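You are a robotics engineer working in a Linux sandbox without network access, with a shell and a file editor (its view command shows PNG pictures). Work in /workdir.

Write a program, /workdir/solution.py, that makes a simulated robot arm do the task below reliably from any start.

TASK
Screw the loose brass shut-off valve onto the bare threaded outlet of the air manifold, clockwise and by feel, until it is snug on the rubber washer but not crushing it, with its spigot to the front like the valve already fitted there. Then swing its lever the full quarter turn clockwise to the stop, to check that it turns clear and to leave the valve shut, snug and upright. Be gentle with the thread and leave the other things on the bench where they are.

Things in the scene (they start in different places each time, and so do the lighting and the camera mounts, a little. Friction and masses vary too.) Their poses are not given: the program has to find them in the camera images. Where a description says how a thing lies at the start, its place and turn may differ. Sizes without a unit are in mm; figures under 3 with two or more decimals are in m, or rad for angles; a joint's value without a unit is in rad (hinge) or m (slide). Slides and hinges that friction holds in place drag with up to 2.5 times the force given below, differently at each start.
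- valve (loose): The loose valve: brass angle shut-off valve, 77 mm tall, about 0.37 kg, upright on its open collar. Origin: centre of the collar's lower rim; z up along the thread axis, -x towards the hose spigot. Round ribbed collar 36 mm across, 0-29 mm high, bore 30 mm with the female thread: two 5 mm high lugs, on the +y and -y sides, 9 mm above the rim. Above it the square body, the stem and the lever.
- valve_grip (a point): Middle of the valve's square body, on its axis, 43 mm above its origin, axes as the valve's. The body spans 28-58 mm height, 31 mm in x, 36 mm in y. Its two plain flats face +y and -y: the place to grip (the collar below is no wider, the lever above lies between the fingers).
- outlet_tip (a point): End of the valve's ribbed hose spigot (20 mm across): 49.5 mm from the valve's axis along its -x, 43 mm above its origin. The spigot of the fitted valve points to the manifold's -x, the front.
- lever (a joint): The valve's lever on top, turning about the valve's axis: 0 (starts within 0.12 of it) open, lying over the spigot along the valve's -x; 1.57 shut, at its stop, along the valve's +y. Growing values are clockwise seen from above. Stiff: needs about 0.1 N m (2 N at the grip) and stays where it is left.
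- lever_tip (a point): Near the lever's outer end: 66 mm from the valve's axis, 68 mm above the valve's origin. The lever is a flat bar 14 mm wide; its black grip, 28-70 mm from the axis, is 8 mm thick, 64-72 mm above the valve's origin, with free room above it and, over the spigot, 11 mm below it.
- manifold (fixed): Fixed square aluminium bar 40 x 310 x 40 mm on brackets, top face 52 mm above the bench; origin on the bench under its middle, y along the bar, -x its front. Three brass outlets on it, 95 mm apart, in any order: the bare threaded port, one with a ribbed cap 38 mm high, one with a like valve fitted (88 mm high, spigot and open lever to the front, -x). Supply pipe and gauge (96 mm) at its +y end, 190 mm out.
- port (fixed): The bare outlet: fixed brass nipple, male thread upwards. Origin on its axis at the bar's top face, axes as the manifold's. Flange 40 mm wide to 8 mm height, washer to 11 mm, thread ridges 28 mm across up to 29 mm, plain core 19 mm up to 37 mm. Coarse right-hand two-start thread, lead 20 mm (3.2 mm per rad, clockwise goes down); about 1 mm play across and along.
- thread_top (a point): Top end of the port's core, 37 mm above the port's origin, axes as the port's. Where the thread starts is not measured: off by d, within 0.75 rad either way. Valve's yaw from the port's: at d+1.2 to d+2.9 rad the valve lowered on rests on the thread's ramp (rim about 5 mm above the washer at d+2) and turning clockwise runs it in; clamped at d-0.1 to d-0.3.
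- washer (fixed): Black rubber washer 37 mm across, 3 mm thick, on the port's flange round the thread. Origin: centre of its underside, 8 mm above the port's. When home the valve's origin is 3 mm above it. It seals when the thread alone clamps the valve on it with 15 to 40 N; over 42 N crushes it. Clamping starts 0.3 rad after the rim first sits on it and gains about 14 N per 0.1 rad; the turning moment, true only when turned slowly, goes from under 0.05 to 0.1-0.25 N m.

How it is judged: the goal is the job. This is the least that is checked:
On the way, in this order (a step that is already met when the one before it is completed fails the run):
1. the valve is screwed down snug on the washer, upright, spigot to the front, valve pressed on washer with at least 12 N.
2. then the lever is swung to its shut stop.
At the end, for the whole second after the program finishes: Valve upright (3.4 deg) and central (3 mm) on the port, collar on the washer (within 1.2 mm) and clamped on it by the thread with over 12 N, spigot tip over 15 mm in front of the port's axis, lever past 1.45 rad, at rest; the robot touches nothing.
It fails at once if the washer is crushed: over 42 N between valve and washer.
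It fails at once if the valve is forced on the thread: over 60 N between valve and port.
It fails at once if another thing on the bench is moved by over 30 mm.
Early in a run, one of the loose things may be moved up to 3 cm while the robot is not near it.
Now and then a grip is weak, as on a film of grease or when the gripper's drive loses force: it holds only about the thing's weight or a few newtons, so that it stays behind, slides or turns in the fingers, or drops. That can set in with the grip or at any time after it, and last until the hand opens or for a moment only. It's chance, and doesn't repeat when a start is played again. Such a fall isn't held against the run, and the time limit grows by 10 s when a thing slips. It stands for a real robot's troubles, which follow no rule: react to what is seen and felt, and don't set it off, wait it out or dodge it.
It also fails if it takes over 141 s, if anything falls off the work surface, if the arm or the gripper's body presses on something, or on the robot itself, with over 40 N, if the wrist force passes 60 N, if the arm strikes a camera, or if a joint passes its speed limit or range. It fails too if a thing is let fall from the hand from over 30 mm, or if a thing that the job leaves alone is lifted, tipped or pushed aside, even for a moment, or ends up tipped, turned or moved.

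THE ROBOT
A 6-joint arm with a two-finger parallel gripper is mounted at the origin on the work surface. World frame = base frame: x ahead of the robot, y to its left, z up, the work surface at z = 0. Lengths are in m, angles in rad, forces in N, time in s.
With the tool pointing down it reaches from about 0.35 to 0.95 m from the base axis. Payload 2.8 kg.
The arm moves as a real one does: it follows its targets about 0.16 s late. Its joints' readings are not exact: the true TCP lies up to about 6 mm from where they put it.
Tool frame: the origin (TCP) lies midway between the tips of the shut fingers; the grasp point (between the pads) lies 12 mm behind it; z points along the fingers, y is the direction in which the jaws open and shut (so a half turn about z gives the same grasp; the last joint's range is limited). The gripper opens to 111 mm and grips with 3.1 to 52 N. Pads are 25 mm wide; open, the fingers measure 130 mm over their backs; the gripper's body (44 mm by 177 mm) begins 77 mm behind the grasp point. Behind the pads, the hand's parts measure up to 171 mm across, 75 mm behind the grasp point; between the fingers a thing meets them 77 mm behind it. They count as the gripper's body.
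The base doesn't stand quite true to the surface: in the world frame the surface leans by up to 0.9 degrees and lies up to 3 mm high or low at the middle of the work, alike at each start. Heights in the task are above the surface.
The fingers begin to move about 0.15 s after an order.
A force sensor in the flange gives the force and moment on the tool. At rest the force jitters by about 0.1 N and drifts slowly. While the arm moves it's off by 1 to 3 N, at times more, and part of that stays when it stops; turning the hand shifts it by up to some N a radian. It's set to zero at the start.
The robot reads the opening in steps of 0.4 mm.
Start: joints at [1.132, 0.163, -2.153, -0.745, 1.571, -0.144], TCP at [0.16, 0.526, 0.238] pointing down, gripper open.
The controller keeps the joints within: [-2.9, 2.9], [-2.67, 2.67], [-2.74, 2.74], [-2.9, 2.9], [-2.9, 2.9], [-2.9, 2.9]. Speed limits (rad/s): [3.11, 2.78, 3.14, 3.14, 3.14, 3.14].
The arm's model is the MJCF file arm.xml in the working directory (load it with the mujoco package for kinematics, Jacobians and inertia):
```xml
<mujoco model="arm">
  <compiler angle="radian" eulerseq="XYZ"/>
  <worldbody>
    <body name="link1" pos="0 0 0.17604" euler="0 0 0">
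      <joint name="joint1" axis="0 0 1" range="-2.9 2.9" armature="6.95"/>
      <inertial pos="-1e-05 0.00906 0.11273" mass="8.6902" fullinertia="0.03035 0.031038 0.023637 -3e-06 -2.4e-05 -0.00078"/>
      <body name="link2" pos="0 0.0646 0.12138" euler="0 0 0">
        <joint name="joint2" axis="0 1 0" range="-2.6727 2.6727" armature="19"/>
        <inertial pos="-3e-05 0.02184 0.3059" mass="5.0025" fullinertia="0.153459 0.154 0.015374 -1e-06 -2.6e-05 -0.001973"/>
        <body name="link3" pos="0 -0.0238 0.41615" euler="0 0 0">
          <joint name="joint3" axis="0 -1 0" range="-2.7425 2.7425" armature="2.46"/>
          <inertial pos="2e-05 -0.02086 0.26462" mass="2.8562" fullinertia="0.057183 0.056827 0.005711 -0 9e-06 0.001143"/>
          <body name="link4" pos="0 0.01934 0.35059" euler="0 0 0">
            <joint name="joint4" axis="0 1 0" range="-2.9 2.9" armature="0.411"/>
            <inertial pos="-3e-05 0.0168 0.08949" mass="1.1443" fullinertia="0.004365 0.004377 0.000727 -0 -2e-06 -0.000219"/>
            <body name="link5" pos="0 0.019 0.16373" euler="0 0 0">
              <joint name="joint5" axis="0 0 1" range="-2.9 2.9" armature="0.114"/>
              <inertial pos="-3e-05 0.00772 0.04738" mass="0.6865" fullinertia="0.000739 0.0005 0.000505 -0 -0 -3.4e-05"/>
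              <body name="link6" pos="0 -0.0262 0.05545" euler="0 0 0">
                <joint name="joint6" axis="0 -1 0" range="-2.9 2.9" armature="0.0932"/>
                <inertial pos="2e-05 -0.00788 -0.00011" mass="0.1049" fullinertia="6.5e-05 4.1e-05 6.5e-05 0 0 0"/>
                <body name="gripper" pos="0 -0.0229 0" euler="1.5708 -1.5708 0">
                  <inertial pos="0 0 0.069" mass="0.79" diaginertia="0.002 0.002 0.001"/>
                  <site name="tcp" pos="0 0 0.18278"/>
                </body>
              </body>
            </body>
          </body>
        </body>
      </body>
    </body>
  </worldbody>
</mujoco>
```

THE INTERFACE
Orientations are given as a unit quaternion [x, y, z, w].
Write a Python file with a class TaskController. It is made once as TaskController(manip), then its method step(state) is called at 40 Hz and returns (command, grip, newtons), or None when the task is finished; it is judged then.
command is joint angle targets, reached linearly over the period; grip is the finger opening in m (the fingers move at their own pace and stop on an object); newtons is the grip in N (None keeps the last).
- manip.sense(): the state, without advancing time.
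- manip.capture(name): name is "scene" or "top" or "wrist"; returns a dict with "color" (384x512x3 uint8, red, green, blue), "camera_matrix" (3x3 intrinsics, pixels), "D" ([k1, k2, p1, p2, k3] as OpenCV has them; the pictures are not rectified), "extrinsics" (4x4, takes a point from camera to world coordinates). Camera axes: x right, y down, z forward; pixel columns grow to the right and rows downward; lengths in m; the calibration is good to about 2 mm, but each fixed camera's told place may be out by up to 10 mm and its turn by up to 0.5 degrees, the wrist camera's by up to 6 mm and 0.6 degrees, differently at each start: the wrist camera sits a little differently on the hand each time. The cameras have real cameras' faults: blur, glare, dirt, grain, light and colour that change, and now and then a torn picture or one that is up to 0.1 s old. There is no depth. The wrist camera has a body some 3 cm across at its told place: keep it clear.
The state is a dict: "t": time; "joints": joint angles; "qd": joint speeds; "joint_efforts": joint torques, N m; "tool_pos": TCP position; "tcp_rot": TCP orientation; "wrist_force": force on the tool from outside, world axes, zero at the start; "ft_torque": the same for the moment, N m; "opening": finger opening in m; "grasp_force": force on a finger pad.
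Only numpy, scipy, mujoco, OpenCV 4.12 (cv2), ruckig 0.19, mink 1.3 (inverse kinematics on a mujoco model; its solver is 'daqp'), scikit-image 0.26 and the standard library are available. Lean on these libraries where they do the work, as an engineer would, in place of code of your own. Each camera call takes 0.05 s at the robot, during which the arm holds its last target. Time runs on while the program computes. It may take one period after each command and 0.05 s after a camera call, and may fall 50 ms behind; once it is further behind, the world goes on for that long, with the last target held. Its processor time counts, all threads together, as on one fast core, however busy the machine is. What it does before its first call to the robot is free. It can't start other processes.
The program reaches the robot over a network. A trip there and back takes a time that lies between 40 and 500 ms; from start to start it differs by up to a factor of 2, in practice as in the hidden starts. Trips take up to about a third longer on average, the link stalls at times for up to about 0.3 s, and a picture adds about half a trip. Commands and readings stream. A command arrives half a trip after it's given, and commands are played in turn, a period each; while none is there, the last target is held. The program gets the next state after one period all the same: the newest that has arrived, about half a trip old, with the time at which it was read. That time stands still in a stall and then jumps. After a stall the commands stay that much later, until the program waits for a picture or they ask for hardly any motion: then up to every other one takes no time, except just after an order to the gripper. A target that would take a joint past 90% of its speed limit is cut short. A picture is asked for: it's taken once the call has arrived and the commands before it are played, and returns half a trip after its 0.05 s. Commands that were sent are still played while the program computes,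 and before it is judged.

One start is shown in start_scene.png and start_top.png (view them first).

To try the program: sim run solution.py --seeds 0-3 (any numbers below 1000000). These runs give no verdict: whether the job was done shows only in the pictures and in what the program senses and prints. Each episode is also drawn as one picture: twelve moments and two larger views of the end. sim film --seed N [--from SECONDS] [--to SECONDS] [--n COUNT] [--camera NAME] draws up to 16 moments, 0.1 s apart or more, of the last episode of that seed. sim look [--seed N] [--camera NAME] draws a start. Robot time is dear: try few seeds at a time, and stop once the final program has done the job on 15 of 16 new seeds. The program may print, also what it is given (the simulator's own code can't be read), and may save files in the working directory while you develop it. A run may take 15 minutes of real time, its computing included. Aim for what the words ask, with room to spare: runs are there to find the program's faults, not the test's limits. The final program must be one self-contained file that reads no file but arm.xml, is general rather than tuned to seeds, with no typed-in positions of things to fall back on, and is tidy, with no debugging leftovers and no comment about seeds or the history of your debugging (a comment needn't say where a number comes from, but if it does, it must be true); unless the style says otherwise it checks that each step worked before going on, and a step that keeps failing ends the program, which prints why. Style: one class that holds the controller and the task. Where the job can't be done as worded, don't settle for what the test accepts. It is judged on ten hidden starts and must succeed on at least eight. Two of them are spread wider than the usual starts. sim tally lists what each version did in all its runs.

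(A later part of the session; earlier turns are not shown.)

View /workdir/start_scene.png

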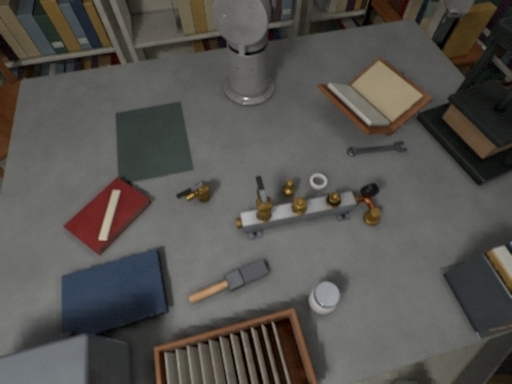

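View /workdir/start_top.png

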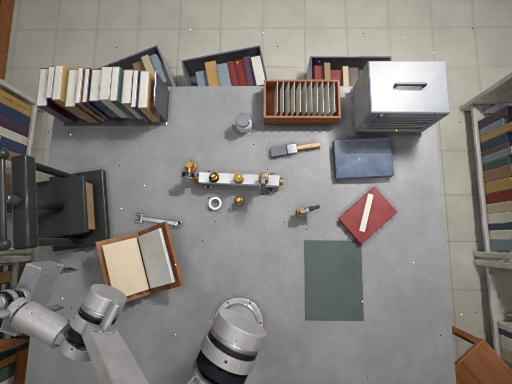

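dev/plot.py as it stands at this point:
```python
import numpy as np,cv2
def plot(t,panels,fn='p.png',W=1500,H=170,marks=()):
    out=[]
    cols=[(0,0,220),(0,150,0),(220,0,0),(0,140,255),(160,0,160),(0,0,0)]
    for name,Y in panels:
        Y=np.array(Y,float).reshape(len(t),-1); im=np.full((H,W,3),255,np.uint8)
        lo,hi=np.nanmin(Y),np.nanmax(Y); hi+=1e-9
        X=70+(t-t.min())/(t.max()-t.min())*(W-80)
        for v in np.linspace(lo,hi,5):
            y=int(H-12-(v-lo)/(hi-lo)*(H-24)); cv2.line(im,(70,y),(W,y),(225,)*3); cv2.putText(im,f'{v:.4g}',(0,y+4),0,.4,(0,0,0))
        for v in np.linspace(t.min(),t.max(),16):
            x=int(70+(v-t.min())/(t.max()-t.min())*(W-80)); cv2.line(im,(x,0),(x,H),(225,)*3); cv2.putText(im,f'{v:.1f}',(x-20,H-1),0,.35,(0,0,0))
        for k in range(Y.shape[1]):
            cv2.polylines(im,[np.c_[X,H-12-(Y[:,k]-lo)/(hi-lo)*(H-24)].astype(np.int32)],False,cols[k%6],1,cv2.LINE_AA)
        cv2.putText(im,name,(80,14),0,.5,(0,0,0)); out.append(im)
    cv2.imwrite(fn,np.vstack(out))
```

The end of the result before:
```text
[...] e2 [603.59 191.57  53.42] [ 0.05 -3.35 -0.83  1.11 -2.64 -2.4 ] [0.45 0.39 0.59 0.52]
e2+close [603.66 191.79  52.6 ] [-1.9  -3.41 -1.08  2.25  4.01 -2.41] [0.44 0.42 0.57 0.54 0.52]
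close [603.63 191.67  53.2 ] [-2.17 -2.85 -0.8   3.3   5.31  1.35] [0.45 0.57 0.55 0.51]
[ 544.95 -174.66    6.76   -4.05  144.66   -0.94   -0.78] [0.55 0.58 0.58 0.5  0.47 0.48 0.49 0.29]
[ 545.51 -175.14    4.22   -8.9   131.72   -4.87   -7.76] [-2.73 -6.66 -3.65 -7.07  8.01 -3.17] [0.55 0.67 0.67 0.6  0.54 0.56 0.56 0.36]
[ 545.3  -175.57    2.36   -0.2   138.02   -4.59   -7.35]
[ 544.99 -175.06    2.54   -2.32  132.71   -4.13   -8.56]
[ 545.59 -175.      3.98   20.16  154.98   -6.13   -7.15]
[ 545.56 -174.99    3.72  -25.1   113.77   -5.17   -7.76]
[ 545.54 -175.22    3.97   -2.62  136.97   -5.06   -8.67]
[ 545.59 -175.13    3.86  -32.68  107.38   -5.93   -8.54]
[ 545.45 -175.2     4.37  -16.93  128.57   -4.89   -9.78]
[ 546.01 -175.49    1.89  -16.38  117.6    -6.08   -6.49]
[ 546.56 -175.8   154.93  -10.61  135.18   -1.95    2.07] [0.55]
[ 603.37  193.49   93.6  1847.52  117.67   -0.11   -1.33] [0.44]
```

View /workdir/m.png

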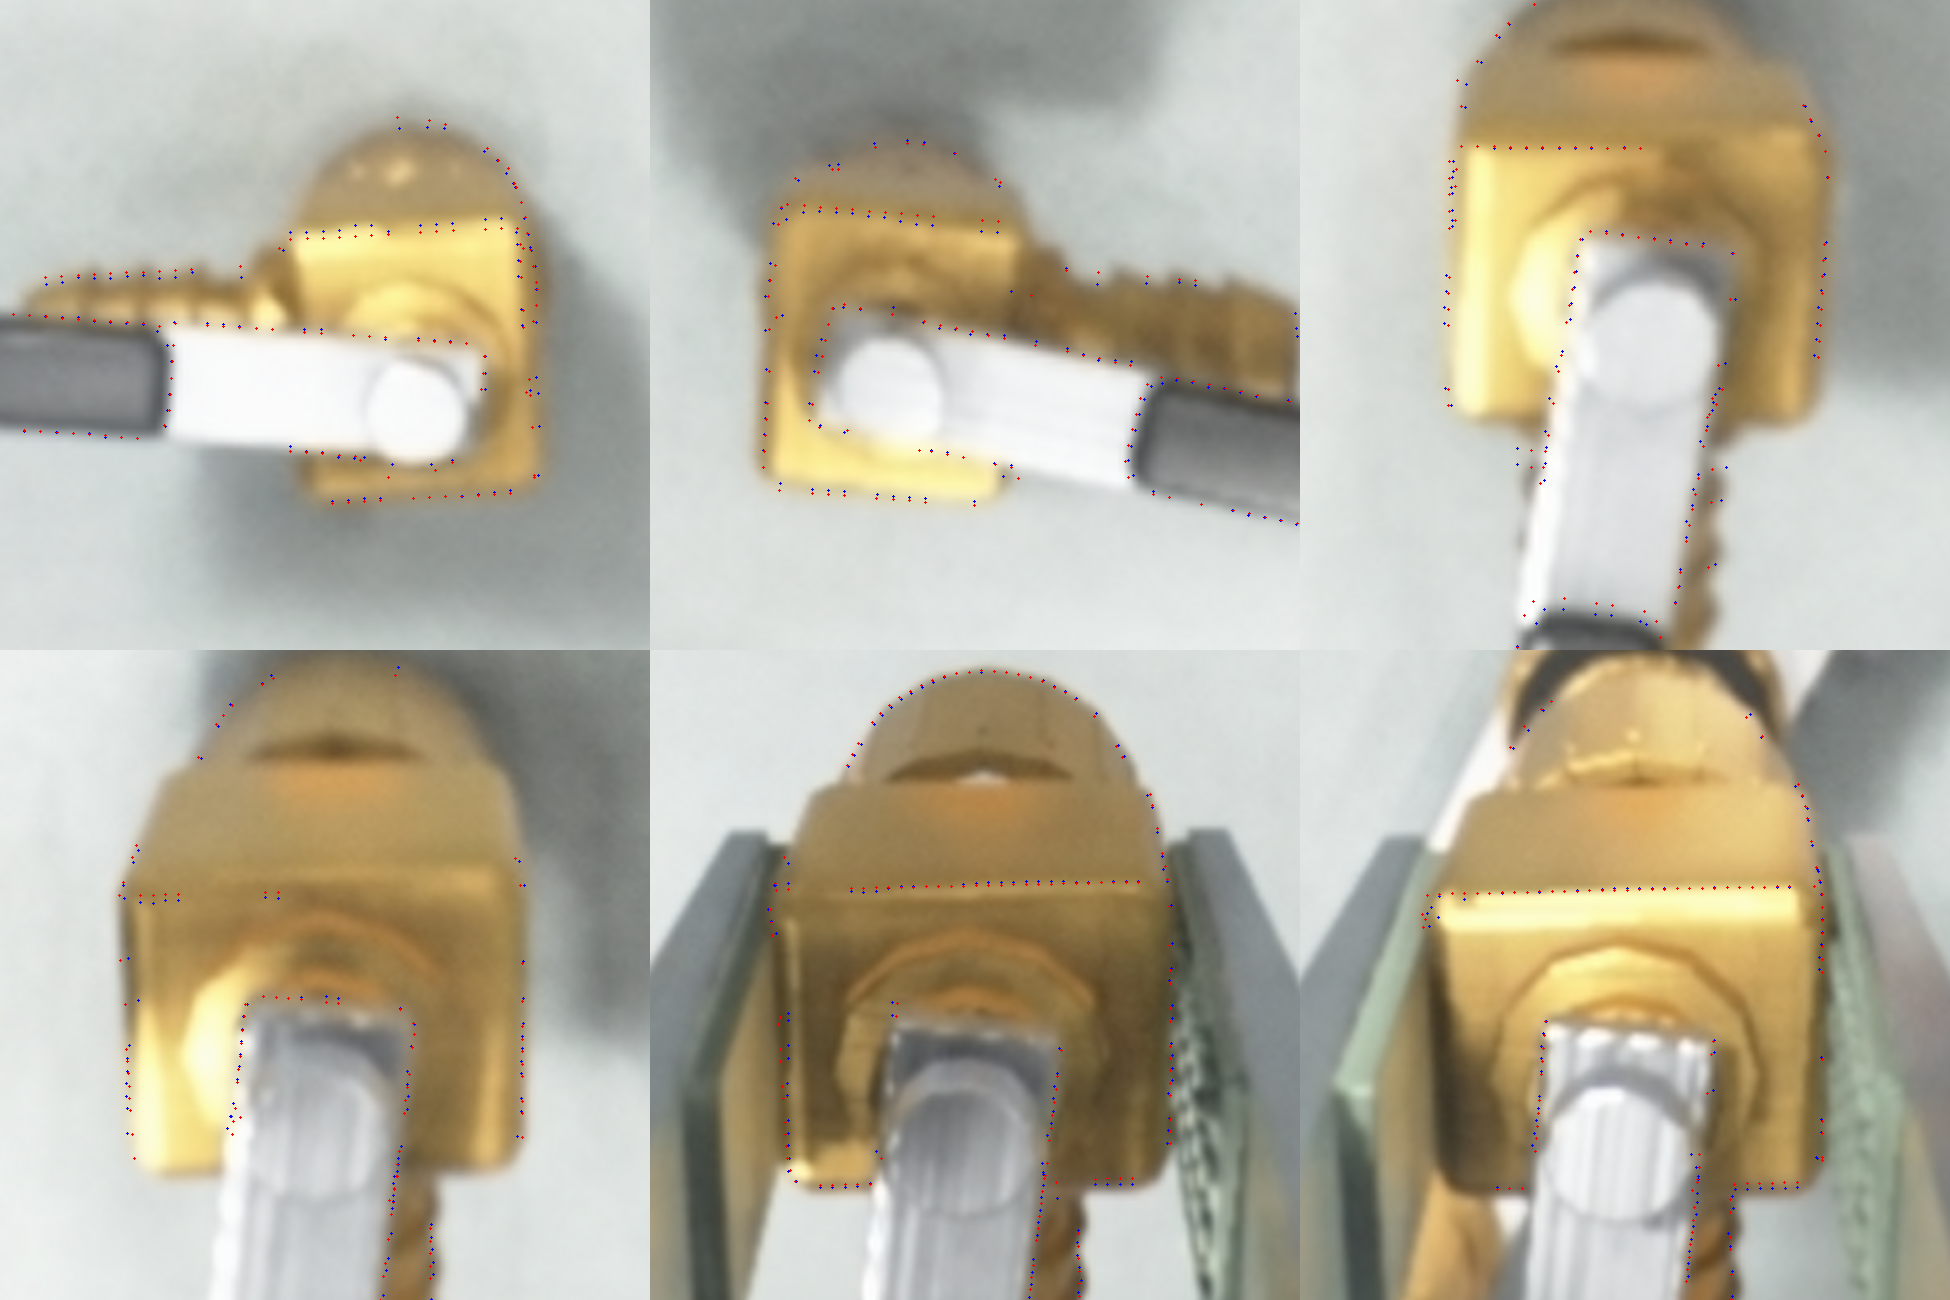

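```bash
cd /workdir; cat > solution.py <<'EOF'
"""Screw the loose shut-off valve onto the manifold's bare port, then shut its lever."""
from collections import deque
from itertools import permutations
from types import SimpleNamespace

import cv2
import mink
import mujoco
import numpy as np
import ruckig
from scipy.ndimage import map_coordinates, maximum_filter
from scipy.optimize import least_squares
from scipy.spatial.transform import Rotation

MM = 1e-3
DT = 0.025

# The things.
BAR_TOP = 0.052
OUTLET_PITCH = 0.095
WASHER_TOP = 0.011
CORE_TOP = 0.037
CORE_CLEARANCE = 0.0055
LEAD = 0.0032
START_YAW = 2.05
BODY_WIDTH = 0.036
LEVER_STOP = 1.57

# The robot.
WRIST_LIMIT = 2.86
ARM_OFFSET = 0.079
FULL_OPENING = 0.111
GRIP_OPENING = 0.066
GRIP_HEIGHT = 0.028
GRIP_FORCE = 50.0
SENSOR_TO_RIM = 0.228
TRAVEL_HEIGHT = 0.19

PLAIN, BRASS, BLACK, SHINY = range(4)
VALVE_SPREAD = [0.01, 0.01, 0.005, 0.2, 0.1, 0.005, 0.005]


class TaskController:
    def __init__(self, manip):
        cv2.setNumThreads(1)
        self.manip = manip
        self.arm = mink.Configuration(mujoco.MjModel.from_xml_path("arm.xml"))
        self.tcp_task = mink.FrameTask("tcp", "site", position_cost=1.0, orientation_cost=1.0)
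        self.script = None
        self.state = None
        self.target = None
        self.opening = FULL_OPENING
        self.history = deque(maxlen=6000)
        self.stale_ticks = 0
        self.bias = np.zeros((3, 6))
        self.mount = np.zeros(6)
        self._build_shapes()

    def step(self, state):
        self._record(state)
        if self.script is None:
            self.arm.update(np.array(state["joints"]))
            self.target = self._pose().copy()
            self.script = self._task()
        try:
            next(self.script)
        except StopIteration:
            return None
        except RuntimeError as reason:
            print(f"Stopped at {state['t']:.1f} s: {reason}")
            return None
        return self._joint_targets(), self.opening, GRIP_FORCE

    # ------------------------------------------------------------------ the task

    def _task(self):
        fixed = [self._view("top"), self._view("scene")]
        xs, ys = np.arange(0.25, 0.95, 0.004), np.arange(-0.6, 0.6, 0.004)
        self.manifold = self._search_manifold(fixed, xs, ys, np.arange(-np.pi, np.pi, 0.05))
        guesses = self._search_valve(fixed, xs, ys)
        yield from self._move(z=0.28)
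        yield from self._locate_port()
        valve = yield from self._locate_valve(guesses)
        yield from self._pick(valve)
        yield from self._carry()
        yield from self._centre()
        yield from self._land()
        yield from self._run_in()
        yield from self._tighten()
        yield from self._swing_lever()

    def _locate_port(self):
        yield from self._move(self.manifold[:2] - 0.02 * self._heading(self.manifold[3]), 0.24, self.manifold[3], speed=0.45)
        overview = yield from self._look()
        grid = np.arange(-0.25, 0.25, 0.003)
        rough = self._search_manifold([overview], self.manifold[0] + grid, self.manifold[1] + grid,
                                      self.manifold[3] + np.arange(-0.2, 0.2, 0.02))
        fits = [(self._fit([overview], lambda p: self._manifold_shape(p, order), rough,
                           [0.01, 0.01, 0.003, 0.05], (8, 4)), order) for order in permutations((-1, 0, 1))]
        (self.manifold, _), order = max(fits, key=lambda f: f[0][1])
        self.note('orders', [(o, round(f[1], 2)) for f, o in fits], self.manifold)
        port = self._outlet(self.manifold, order[0])
        views, first = [overview], len(self.history)
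        for turn in (-1.0, 0.55, 2.1):
            yield from self._move(port[:2], 0.165, self._reachable_yaw(port, self.manifold[3] + turn))
            views.append((yield from self._look()))
        self.port, support = self._fit(views, self._port_shape, port, [0.01] * 3, (10, 6, 4, 3, 2.5), calibrate=True)
        self.note('port', self.port * 1e3, self.mount * 1e3, support)
        sweep = np.array(list(self.history)[first:])
        self.bias = np.linalg.lstsq(self._bias_terms(sweep[:, 3]), sweep[:, 4:], rcond=None)[0]

    def _locate_valve(self, guesses):
        valve = guesses[0]
        self.opening = GRIP_OPENING
        yaw = self._grip_yaw(valve)
        yield from self._move(valve[:2], 0.165, yaw - 1.2 * np.sign(yaw - self._base_turn(valve)), speed=0.4)
        far = yield from self._look()
        grid = np.arange(-0.1, 0.1, 0.002)
        valve = self._search_valve([far], valve[0] + grid, valve[1] + grid)[0]
        valve, support = self._fit([far], self._valve_shape, valve, VALVE_SPREAD)
        self.note('valve far', valve * 1e3, support)
        yield from self._move(valve[:2], 0.10, self._grip_yaw(valve))
        near = yield from self._look()
        valve, support = self._fit([far, near], self._valve_shape, valve, VALVE_SPREAD)
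        self.note('valve both', valve * 1e3, support)
        valve, support = self._fit([near], self._valve_shape, valve, VALVE_SPREAD)
        self.note('valve near', valve * 1e3, support)
        return valve

    def _pick(self, valve):
        self.lever = valve[4]
        yield from self._move(valve[:2], valve[2] + GRIP_HEIGHT, self._grip_yaw(valve), speed=0.1)
        yield from self._close()

    def _close(self):
        yield from self._wait(0.3)
        self.opening = 0.0
        yield from self._wait(2.5, until=lambda: self.state["grasp_force"] > 0.8 * GRIP_FORCE)
        self.note('closed', self.state['opening'], self.state['grasp_force'])

    def _carry(self):
        yield from self._move(z=TRAVEL_HEIGHT, speed=0.2)
        yield from self._move(self.port[:2], yaw=self._reachable_yaw(self.port, self.manifold[3] + START_YAW))
        self.rim_zero = self.port[2] + GRIP_HEIGHT
        yield from self._move(z=self.rim_zero + CORE_TOP + 0.010, speed=0.1)
        view = yield from self._look()
        hand = self._pose()
        held, support = self._fit([view], self._valve_shape, [*hand[:2], hand[2] - GRIP_HEIGHT, hand[3], self.lever, 0, 0], VALVE_SPREAD)
        self.note('held', (held[:4] - hand) * 1e3, held[4:], support)
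        self.rim_zero = self.port[2] + hand[2] - held[2]

    def _centre(self):
        yield from self._tare()
        yield from self._move(z=self.rim_zero + 0.0335, speed=0.008, until=lambda: self._wrench()[2] > 4)
        outward = self.port[:2] / np.linalg.norm(self.port[:2])
        centre = self.target[:2].copy()
        for axis in (np.array([-outward[1], outward[0]]), outward):
            touches, free = [], 0.0033
            for way in (axis, -axis):
                def touching():
                    return self._side_force(2) @ way < -1.2
                if not (yield from self._move(centre + free * way, speed=0.01, until=touching)):
                    yield from self._move(centre + 0.011 * way, speed=0.002, until=touching)
                touches.append((self._pose()[:2] - centre) @ way)
                free = 2 * CORE_CLEARANCE - touches[0] - 0.001
            self.note('touch', np.array(touches) * 1e3, sum(touches) * 1e3)
            centre += axis * (touches[0] - touches[1]) / 2
            yield from self._move(centre, speed=0.01)

    def _land(self):
        yield from self._tare()
        def landed():
            return self._wrench(3)[2] > 2.0
        if not (yield from self._move(z=self.rim_zero + 0.021, speed=0.003, until=landed)):
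            yield from self._move(z=self.rim_zero + 0.010, speed=0.001, until=landed)
        self.note('landed', (self._pose()[2] - self.rim_zero) * 1e3)

    def _run_in(self):
        pressed_since = None
        while True:
            wrench, hand = self._wrench(6), self._pose()
            turn = hand[3] - self.manifold[3]
            rate = (0.3 if turn > 1.25 else 0.16) * (self.stale_ticks < 4)
            sink = LEAD * rate * (np.clip(1.2 - wrench[2] / 8, 0, 1.6) if wrench[2] < 3.5 else 0.0)
            self._screw(rate, sink)
            yield
            if wrench[2] < 3.5:
                pressed_since = turn
            if pressed_since is None:
                pressed_since = turn
            if turn < 1.25 and (pressed_since - turn > 0.14 or wrench[5] > 0.1):
                self.note('seated', turn, pressed_since, (hand[2] - self.rim_zero) * 1e3, wrench)
                return
            if turn < -1.1 or np.abs(wrench[:3]).max() > 30:
                raise RuntimeError("no seat")

    def _screw(self, rate, sink):
        offset = self.target[:2] - self.port[:2]
        side = self._side_force(6)
        side *= max(0.0, 1 - 1.0 / max(np.linalg.norm(side), 1e-6))
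        self.target[:2] += DT * (rate * np.array([offset[1], -offset[0]]) + np.clip(6e-5 * side, -5e-4, 5e-4))
        self.target[2] -= DT * sink
        self.target[3] -= DT * rate

    def _tighten(self):
        self.opening = 0.042
        yield from self._wait(0.6)
        yield from self._tare()
        yield from self._close()
        yield from self._wait(0.3)
        self.note('regrip', self._wrench(8), self._side_force(8))
        while self._wrench(8)[5] < 0.17 and self._pose()[3] - self.manifold[3] > -1.15:
            self._screw(0.06 * (self.stale_ticks < 4), 0.0)
            yield
        yield from self._wait(1.0)
        self.note('tight', self._pose()[3] - self.manifold[3], self._wrench(8))

    def _swing_lever(self):
        body_yaw = self._pose()[3]
        self.opening = FULL_OPENING
        yield from self._wait(0.6)
        seat = self.port[2] + WASHER_TOP
        yield from self._move(z=seat + 0.10, speed=0.15)
        view = yield from self._look()
        valve, support = self._fit([view], self._valve_shape, [*self.port[:2], seat, body_yaw, self.lever, 0, 0], VALVE_SPREAD)
        self.note('fitted', valve * 1e3, body_yaw, support)
        at_stop = body_yaw + 0.345
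        if self._base_turn(self.port) - at_stop - LEVER_STOP - 0.25 < -WRIST_LIMIT:
            at_stop -= np.pi
        yield from self._move(self.port[:2], yaw=at_stop + LEVER_STOP - valve[4] + 0.12)
        yield from self._move(z=seat + 0.061, speed=0.1)
        yield from self._tare()
        self.note('push', at_stop)
        yield from self._move(yaw=at_stop + 0.15, turn_speed=0.25, until=lambda: self._wrench()[5] > 0.35)
        yield from self._move(yaw=at_stop - 0.12, turn_speed=0.05, until=lambda: self._wrench()[5] > 0.3)
        yield from self._move(yaw=self.target[3] + 0.15)
        yield from self._move(z=seat + 0.10, speed=0.15)
        view = yield from self._look()
        valve, support = self._fit([view], self._valve_shape, [*self.port[:2], seat, body_yaw, LEVER_STOP, 0, 0], VALVE_SPREAD)
        self.note('shut', valve * 1e3, body_yaw, support)

    # ------------------------------------------------------------------ moving

    def _joint_targets(self):
        pointing_down = mink.SO3.from_z_radians(self.target[3]) @ mink.SO3.from_x_radians(np.pi)
        self.tcp_task.set_target(mink.SE3.from_rotation_and_translation(pointing_down, self.target[:3]))
        for _ in range(6):
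            change = mink.solve_ik(self.arm, [self.tcp_task], 1.0, "daqp", damping=1e-9)
            self.arm.integrate_inplace(change, 1.0)
            if np.abs(change).max() < 1e-4:
                break
        return self.arm.q

    def _move(self, xy=None, z=None, yaw=None, speed=0.3, turn_speed=1.8, until=None):
        """Go straight to a pose; return True if `until` cut the move short."""
        start, goal = self.target.copy(), self.target.copy()
        for part, value in ((slice(0, 2), xy), (2, z), (3, yaw)):
            if value is not None:
                goal[part] = value
        length, angle = np.linalg.norm((goal - start)[:3]), abs(goal[3] - start[3])
        limits = ruckig.InputParameter(1)
        limits.current_position, limits.target_position = [0.0], [1.0]
        limits.max_velocity = [1 / max(length / speed, angle / turn_speed, 1e-3)]
        limits.max_acceleration = [1 / max(length / 0.8, angle / 4.0, 1e-3)]
        limits.max_jerk = [6 * limits.max_acceleration[0]]
        path = ruckig.Trajectory(1)
        ruckig.Ruckig(1).calculate(limits, path)
        for t in np.arange(DT, path.duration + DT, DT):
            self.target = start + (goal - start) * path.at_time(min(t, path.duration))[0][0]
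            yield
            if until and until():
                return True
        return False

    def _wait(self, seconds, until=None):
        for _ in range(round(seconds / DT)):
            yield
            if until and until():
                return True
        return False

    @staticmethod
    def _heading(yaw):
        return np.array([np.cos(yaw), np.sin(yaw)])

    @staticmethod
    def _wrap(angle):
        return (angle + np.pi) % (2 * np.pi) - np.pi

    @staticmethod
    def _base_turn(place):
        """First joint's angle with the hand over `place`; the last joint's is this less the hand's yaw."""
        return np.arctan2(place[1], place[0]) - np.arcsin(ARM_OFFSET / np.hypot(place[0], place[1]))

    def _reachable_yaw(self, place, yaw):
        base = self._base_turn(place)
        return np.clip(yaw, base - WRIST_LIMIT, base + WRIST_LIMIT)

    def _grip_yaw(self, valve):
        base = self._base_turn(valve)
        return self._reachable_yaw(valve, base + self._wrap(valve[3] - base))

    # ------------------------------------------------------------------ feeling

    def _record(self, state):
        fresh = self.state is None or state["t"] > self.state["t"]
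        self.stale_ticks = 0 if fresh else self.stale_ticks + 1
        self.state = state
        if fresh:
            x_axis = Rotation.from_quat(state["tcp_rot"]).apply([1, 0, 0])
            rough_yaw = state["joints"][0] - state["joints"][5]
            yaw = rough_yaw + self._wrap(np.arctan2(x_axis[1], x_axis[0]) - rough_yaw)
            self.history.append(np.r_[state["tool_pos"], yaw, state["wrist_force"], state["ft_torque"]])

    def _pose(self):
        return self.history[-1][:4]

    @staticmethod
    def _bias_terms(yaws):
        return np.c_[np.ones_like(yaws), np.cos(yaws), np.sin(yaws)]

    def _wrench(self, samples=4):
        recent = np.array([self.history[-k] for k in range(1, samples + 1)])
        return (recent[:, 4:] - self._bias_terms(recent[:, 3]) @ self.bias).mean(0)

    def _side_force(self, samples):
        wrench = self._wrench(samples)
        return np.array([-wrench[4], wrench[3]]) / SENSOR_TO_RIM

    def _tare(self):
        yield from self._wait(0.9)
        self.bias[0] += self._wrench(12)

    # ------------------------------------------------------------------ shapes

    def _build_shapes(self):
        """Convex parts (vertices, finish), listed from the bottom up."""
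        cylinder, box = self._cylinder, self._box
        spigot = cylinder(9.5, 15, 49.5)[:, ::-1] * [-1, 1, 1] + [0, 0, 0.043]
        self.flange_parts = [(cylinder(20, 0, 8), BRASS), (cylinder(18.5, 8, 11), BLACK)]
        self.port_parts = self.flange_parts + [
            (cylinder(13.5, 11, 27), BRASS), (cylinder(9.5, 27, 37), BRASS), (cylinder(9.5, 36.9, 37), SHINY)]
        self.cap_parts = [(cylinder(20, 0, 8), BRASS), (cylinder(18, 8, 32), BRASS)]
        self.body_parts = [
            (cylinder(18, 0, 29), BRASS), (spigot, BRASS), (box(-15.5, 15.5, 18, 28, 58, 2), BRASS)]
        self.lever_parts = [
            (box(-28, 9, 7, 66, 70, 0.3), PLAIN), (cylinder(6.5, 70, 77), PLAIN),
            (box(-70, -28, 6.7, 64, 72, 2.5), BLACK)]

    @staticmethod
    def _cylinder(radius, bottom, top):
        angles = np.linspace(0, 2 * np.pi, 32, endpoint=False)
        return MM * np.array([(radius * np.cos(a), radius * np.sin(a), z) for z in (bottom, top) for a in angles])

    @staticmethod
    def _box(x_min, x_max, half_width, bottom, top, rounding):
        low, high = np.array([x_min, -half_width, bottom]), np.array([x_max, half_width, top])
        bulges = np.array(list(np.ndindex(2, 2, 2))[1:], float)
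        bulges *= rounding / np.linalg.norm(bulges, axis=1, keepdims=True)
        return MM * np.vstack([np.where(corner, high - rounding + bulges, low + rounding - bulges)
                               for corner in np.ndindex(2, 2, 2)])

    @staticmethod
    def _placed(parts, origin, yaw=0.0, tilt=(0.0, 0.0)):
        turn = cv2.Rodrigues(np.array([*tilt, 0.0]))[0] @ cv2.Rodrigues(np.array([0.0, 0.0, yaw]))[0]
        return [(vertices @ turn.T + origin, finish) for vertices, finish in parts]

    def _valve_shape(self, pose):
        return (self._placed(self.body_parts, pose[:3], pose[3], pose[5:])
                + self._placed(self.lever_parts, pose[:3], pose[3] - pose[4], pose[5:]))

    def _port_shape(self, origin):
        return self._placed(self.port_parts, origin)

    def _outlet(self, manifold, slot):
        return manifold[:3] + slot * OUTLET_PITCH * np.r_[self._heading(manifold[3] + np.pi / 2), 0]

    def _manifold_shape(self, pose, order):
        port, cap, fitted = (self._outlet(pose, slot) for slot in order)
        return (self._port_shape(port) + self._placed(self.cap_parts, cap) + self._placed(self.flange_parts, fitted)
                + self._placed(self.body_parts + self.lever_parts, fitted + [0, 0, WASHER_TOP], pose[3]))

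    # ------------------------------------------------------------------ seeing

    def _look(self):
        yield from self._wait(0.45)
        return self._view("wrist")

    def _view(self, camera):
        """Take a picture; rectify and white-balance it and derive the layers that the searches use."""
        def blur(image, sigma):
            return cv2.GaussianBlur(image, (0, 0), sigma)

        shot = self.manip.capture(camera)
        on_hand = camera == "wrist"
        intrinsics = np.array(shot["camera_matrix"])
        colour = shot["color"] if on_hand else cv2.medianBlur(shot["color"], 3)
        rgb = cv2.undistort(colour, intrinsics, np.array(shot["D"])).astype(np.float32)
        sample = rgb[40:-40:4, 40:-40:4].reshape(-1, 3)
        sample = sample[sample.max(1) <= np.percentile(sample.max(1), 80)] + 1
        level = float(np.median(sample))
        r, g, b = cv2.split(rgb * np.median(sample.mean(1, keepdims=True) / sample, axis=0))
        grey = (r + g + b) / 3
        yellow = np.minimum(r - b, np.minimum(2.6 * (g - b) - (r - b), 4 * (r - g) + 0.3 * (r - b)))
        brass = np.clip((blur(yellow, 0.8) / (blur(grey, 0.8) + 0.2 * level) - 0.04) / 0.3, 0, 1)
        surround = cv2.medianBlur(np.clip(grey, 0, 255).astype(np.uint8), 51).astype(np.float32) + 5
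        black = np.clip((0.9 - blur(np.maximum(r, g), 0.6) / surround) / 0.45, 0, 1) * (1 - brass)
        return SimpleNamespace(intrinsics=intrinsics, pose=np.array(shot["extrinsics"]), on_hand=on_hand,
                               brass=brass, black=black, chroma=blur((r + g) / 2 - b, 0.7) / level,
                               grey=blur(grey, 0.6) / level)

    def _project(self, view, points, mount=None):
        local = (points - view.pose[:3, 3]) @ view.pose[:3, :3]
        if view.on_hand:
            mount = self.mount if mount is None else mount
            local = (local - mount[:3]) @ cv2.Rodrigues(mount[3:])[0]
        rays = local[..., :2] / np.maximum(local[..., 2:], 0.01)
        return rays * np.diag(view.intrinsics)[:2] + view.intrinsics[:2, 2]

    def _plan(self, views, layer, xs, ys, z):
        """A layer as seen on the level plane at height z, averaged over the views."""
        points = np.stack(np.broadcast_arrays(xs[:, None], ys[None], z), -1)
        return np.mean([cv2.remap(getattr(view, layer), self._project(view, points).astype(np.float32), None,
                                  cv2.INTER_LINEAR) for view in views], 0)

    def _brass_blobs(self, views, xs, ys, z):
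        cell, plan = xs[1] - xs[0], self._plan(views, "brass", xs, ys, z)
        blobs = cv2.GaussianBlur(plan, (0, 0), 0.010 / cell) - cv2.GaussianBlur(plan, (0, 0), 0.028 / cell)
        return np.sqrt(np.maximum(blobs, 0))

    @staticmethod
    def _match_spots(plan, spots, cell, yaws):
        """Sum of a plan over a pattern of (x, y, weight) spots, for each yaw and place of the pattern."""
        scores = np.zeros((len(yaws), *plan.shape), np.float32)
        for score, c, s in zip(scores, np.cos(yaws), np.sin(yaws)):
            for x, y, weight in spots:
                shift = np.array([[1, 0, -(s * x + c * y) / cell], [0, 1, -(c * x - s * y) / cell]])
                score += weight * cv2.warpAffine(plan, shift, plan.shape[::-1])
        return scores

    def _search_manifold(self, views, xs, ys, yaws):
        """Rough pose from its brass: three outlets, the end plug and the supply pipe's elbow."""
        cell = xs[1] - xs[0]
        outlets = [(0, slot * OUTLET_PITCH, 1) for slot in (-1, 0, 1)]
        ends = [(0, -0.163, 0.7), (0.05, 0.19, 0.7)]
        scores = (self._match_spots(self._brass_blobs(views, xs, ys, 0.075), outlets, cell, yaws)
                  + self._match_spots(self._brass_blobs(views, xs, ys, 0.035), ends, cell, yaws))
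        k, i, j = np.unravel_index(scores.argmax(), scores.shape)
        return np.array([xs[i], ys[j], BAR_TOP, yaws[k]])

    def _search_valve(self, views, xs, ys):
        """Rough poses, best first, of brass blobs off the manifold that have a black grip beside them."""
        cell, yaws = xs[1] - xs[0], np.arange(-np.pi, np.pi, np.pi / 24)
        grip = [(x, y, w / 3) for x in (-0.035, -0.049, -0.063) for y, w in ((0, 1), (-0.016, -0.5), (0.016, -0.5))]
        black = cv2.GaussianBlur(self._plan(views, "black", xs, ys, 0.069), (0, 0), 0.003 / cell)
        lever = self._match_spots(black, grip, cell, yaws)
        clutter = cv2.GaussianBlur(self._plan(views, "brass", xs, ys, 0) + self._plan(views, "black", xs, ys, 0),
                                   (0, 0), 0.06 / cell)
        score = self._brass_blobs(views, xs, ys, 0.04) * np.maximum(lever.max(0), 0) / (1 + (clutter / 0.2) ** 2)
        dx, dy = xs[:, None] - self.manifold[0], ys[None] - self.manifold[1]
        c, s = self._heading(self.manifold[3])
        across, along = c * dx + s * dy, c * dy - s * dx
        score[(abs(across) < 0.05) & (abs(along) < 0.18)] = 0
        score[(abs(across - 0.02) < 0.07) & (abs(along - 0.19) < 0.04)] = 0
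        peaks = np.argwhere((score == maximum_filter(score, int(0.06 / cell))) & (score > 0))
        peaks = sorted(peaks, key=lambda peak: -score[tuple(peak)])[:3]
        return [np.array([xs[i], ys[j], 0, yaws[lever[:, i, j].argmax()], 0, 0, 0]) for i, j in peaks]

    def _outline(self, view, parts):
        """Points on the visible borders between unlike finishes, each between two of the parts' vertices."""
        label = np.zeros(view.grey.shape, np.uint8)
        rows, first_vertex = [], 0
        for number, (vertices, _) in enumerate(parts, 1):
            pixels = self._project(view, vertices)
            hull = cv2.convexHull(pixels.astype(np.float32), returnPoints=False)[:, 0]
            corners = pixels[hull]
            cv2.fillConvexPoly(label, np.round(corners * 16).astype(np.int32), number, shift=4)
            sides = np.roll(corners, -1, 0) - corners
            lengths = np.linalg.norm(sides, axis=1)
            run = np.r_[0, np.cumsum(lengths)]
            stations = np.arange(0, run[-1], max(2.5, run[-1] / 400))
            k = np.searchsorted(run, stations, "right") - 1
            share = (stations - run[k]) / lengths[k]
            rows.append(np.c_[first_vertex + hull[k], first_vertex + np.roll(hull, -1)[k], np.full(len(k), number),
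                              share, corners[k] + share[:, None] * sides[k],
                              sides[k, ::-1] * [1, -1] / lengths[k, None]])
            first_vertex += len(vertices)
        rows = np.vstack(rows)
        own, pixels, normals = rows[:, 2].astype(int), rows[:, 4:6], rows[:, 6:]
        inner, outer = self._profiles(label, pixels, normals, np.array([-1.5, 1.5]), order=0).T
        finish = np.array([PLAIN] + [finish for _, finish in parts])
        colour = np.where(finish == SHINY, BRASS, finish)
        unlike = np.where(finish[own] == SHINY, finish[outer] == BRASS, finish[own] != colour[outer])
        above_gripper = (pixels > 4).all(1) & (pixels < np.array(label.shape[::-1]) - [5, 45]).all(1)
        seen = (colour[inner] == colour[own]) & (outer < own) & unlike & above_gripper
        return SimpleNamespace(ends=rows[seen, :2].astype(int), share=rows[seen, 3:4], pixels=pixels[seen],
                               normals=normals[seen], inside=finish[own[seen]], outside=finish[outer[seen]])

    @staticmethod
    def _profiles(image, pixels, normals, offsets, order=1):
        spots = pixels[:, None] + normals[:, None] * offsets[:, None]
        return map_coordinates(image, [spots[..., 1], spots[..., 0]], order=order, mode="nearest")

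    def _find_edges(self, view, parts, reach):
        """The outline, with the picture's matching edge within `reach` pixels of each of its points."""
        line = self._outline(view, parts)
        offsets = np.arange(-reach - 1, reach + 1.01, 0.5)
        by_brightness = (line.inside == BLACK) | (line.outside == BLACK) | (line.inside == SHINY)
        rising = (line.inside == BLACK) | ((line.inside == PLAIN) & ~by_brightness)
        profiles = np.where(by_brightness[:, None], self._profiles(view.grey, line.pixels, line.normals, offsets),
                            self._profiles(view.chroma, line.pixels, line.normals, offsets))
        slopes = (profiles[:, 2:] - profiles[:, :-2]) * np.where(rising, 1, -1)[:, None]
        before, here, after, offsets = slopes[:, :-2], slopes[:, 1:-1], slopes[:, 2:], offsets[2:-2]
        peaks = here * ((here >= before) & (here >= after))
        best = np.arange(len(peaks)), (peaks * np.exp(-0.5 * (offsets / reach) ** 2)).argmax(1)
        bend = np.minimum(before[best] - 2 * here[best] + after[best], -1e-6)
        found = peaks[best] > 0.012
        shift = found * (offsets[best[1]] + 0.25 * (before[best] - after[best]) / bend)
        line.targets = line.pixels + line.normals * shift[:, None]
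        line.weights = found * np.sqrt(np.clip(peaks[best] / 0.12, 0, 1))
        line.support = float((line.weights * (abs(shift) < 1.5)).sum() / max(len(found), 30))
        return line

    def _fit(self, views, shape, guess, spread, reaches=(8, 5, 3, 2.5), calibrate=False):
        """Pull a shape's pose, and if asked the wrist camera's mount, onto the edges in the views.

        Returns the pose and its support: the share of the outline that lies on such edges.
        """
        size = len(guess)
        start = np.r_[guess, self.mount] if calibrate else np.array(guess, float)
        spread = np.r_[spread, [0.004] * 3, [0.007] * 3] if calibrate else np.array(spread)

        def residuals(steps, lines, scale):
            values = start + steps * spread
            vertices = np.vstack([v for v, _ in shape(values[:size])])
            errors = []
            for view, line in zip(views, lines):
                points = vertices[line.ends[:, 0]] * (1 - line.share) + vertices[line.ends[:, 1]] * line.share
                pixels = self._project(view, points, values[size:] if calibrate else None)
                errors.append(((pixels - line.targets) * line.normals).sum(1) * line.weights)
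            errors = np.concatenate(errors)
            return np.r_[np.sign(errors) * scale * np.sqrt(np.log1p((errors / scale) ** 2)), steps]

        steps, pose = np.zeros(len(start)), start[:size]
        for reach in reaches:
            lines = [self._find_edges(view, shape(pose), reach) for view in views]
            steps = least_squares(residuals, steps, args=(lines, reach / 4), max_nfev=8, ftol=1e-3).x
            pose, mount = np.split(start + steps * spread, [size])
            if calibrate:
                self.mount = mount
        return pose, float(np.mean([self._find_edges(view, shape(pose), 3).support for view in views]))
EOF
cat > dev/wrap.py <<'EOF'

import pickle as _pk, time as _time, traceback as _tb
np.set_printoptions(precision=3,suppress=True,linewidth=170)
_Base=TaskController
class _M:
    def __init__(s,m,o): s.m=m; s.o=o
    def sense(s): return s.m.sense()
    def capture(s,n):
        c=s.m.capture(n); s.o.pics.append(dict(c,name=n,t=s.o.state['t'],cmd=s.o.target.copy(),tag=s.o.tag(),mount=s.o.mount.copy())); return c
class TaskController(_Base):
    def __init__(s,m):
        s.pics=[]; s.log=[]; s.notes=[]; _Base.__init__(s,_M(m,s))
    def tag(s):
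        g=s.script; names=[]
        while g is not None: names.append(g.gi_code.co_name); g=g.gi_yieldfrom
        return '/'.join(n for n in names[1:] if n not in('_move','_wait'))
    def note(s,*a): s.notes.append((s.state['t'],a)); print(f"{s.state['t']:6.1f}",*a)
    def step(s,st):
        try: r=_Base.step(s,st)
        except Exception: print(_tb.format_exc()); r=None
        s.log.append(dict(st,cmd=s.target.copy(),tag=s.tag(),grip=s.opening,q=s.arm.q,w=s._wrench(1),pose=s._pose().copy()))
        if r is None or (st['t']>139 and not hasattr(s,'saved')):
            s.saved=1; fn=f'data/r_{int(_time.time()*1000)}.pkl'; print(fn)
            _pk.dump(dict(log=s.log,pics=s.pics,notes=s.notes,port=getattr(s,'port',None),manifold=getattr(s,'manifold',None),mount=s.mount),open(fn,'wb'))
        return r
EOF
cat > dev/pl.py <<'EOF'
import pickle,glob,numpy as np,cv2,sys
sys.path.insert(0,'dev');from plot import plot
fs=sorted(glob.glob('data/r_*'));a=sys.argv[1]
d=pickle.load(open(fs[int(a)] if len(a)<4 else [f for f in fs if a in f][0],'rb'))
L=d['log'];last=None
for l in L:
    if l['tag']!=last: print(l['tag'],round(l['t'],1),end='; ');last=l['tag']
L=[l for l in L if float(sys.argv[2])<l['t']<float(sys.argv[3])]
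g=lambda k:np.array([l[k] for l in L]);t=g('t');w=g('w');P=d['port'];sm=lambda x:np.convolve(x,np.ones(8)/8,'same')
plot(t,[('Fz',w[:,2]),('side F',np.c_[-w[:,4],w[:,3]]/.228),('Mz',np.c_[w[:,5],sm(w[:,5])]),('xy',1e3*(np.c_[g('pose')[:,:2],g('cmd')[:,:2]]-np.tile(P[:2],2))),('z',1e3*(np.c_[g('pose')[:,2],g('cmd')[:,2]]-P[2]-.028)),('yaw',np.c_[g('pose')[:,3],g('cmd')[:,3]]-d['manifold'][3]),('open',np.c_[g('opening')*1e3,g('grasp_force')])],sys.argv[4] if len(sys.argv)>4 else 'p.png',H=160)
EOF
cat > run.sh <<'EOF'
cat solution.py dev/wrap.py > dev/logged.py; sim run dev/logged.py --seeds $1
EOF
time sh run.sh 0
```

```text
seed 0: ran (77.63 s, 0.42 s of it while the program computed)
  peaks (forces smoothed over 0.04 s; joint_speed as a share of its limit): {'wrist_N': 16.96, 'joint_speed': 0.57}
  printed:
       4.2 orders [((-1, 0, 1), 0.29), ((-1, 1, 0), 0.21), ((0, -1, 1), 0.19), ((0, 1, -1), 0.46), ((1, -1, 0), 0.29), ((1, 0, -1), 0.54)] [ 0.578  0.099  0.052 -0.225]
      11.3 port [603.474 191.725  52.396] [-0.508 -4.297 -1.115 -1.435 -0.548 -0.641] 0.5469544129137548
      14.6 valve far [ 545.146 -173.9      2.048  -37.958  111.104   -1.752   -2.142] 0.6639344241699912
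      16.8 valve both [ 545.154 -175.461    8.059  -38.555  111.069   -3.285   -2.043] 0.6192374878507154
      16.8 valve near [ 544.148 -175.409    2.585  -31.718  115.215   -4.614   -7.103] 0.6307184187616252
      19.4 closed 0.03589 49.88337359172874
      23.8 held [  1.562   0.625 -25.91   12.087] [ 0.128  0.004 -0.002] 0.39640397368065894
      33.4 touch [5.201 9.515] 14.716767090768135
      35.9 touch [-0.081  8.841] 8.760299706178056
      40.6 landed 26.458899053140918
      49.0 seated 0.35458338792305233 0.35458338792305233 18.611692157672778 [-8.415 -4.748  2.714 -1.086  1.861  0.102]
      51.3 closed 0.03626 49.00002216912071
      51.6 regrip [-3.742 -1.858  4.386 -0.417  0.912 -0.036] [-4.    -1.831]
      56.9 tight 0.014330478152017878 [ 4.134 -4.388 -5.447 -0.83  -0.843  0.198]
      58.7 fitted [ 601.817  192.126   62.208 -183.865  105.335    1.581   -1.834] -0.21051106933821398 0.46636896329935756
      62.5 push 0.134488930661786
      75.6 shut [ 602.076  192.674   59.106 -119.204 1731.316    1.411   -0.389] -0.21051106933821398 0.4912485503807136
    data/r_1799218282830.pkl
seed 0 drawn, picture: /workdir/pics/film_18_0.png
1 run

real	1m27.223s
user	0m0.028s
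sys	0m0.008s
```

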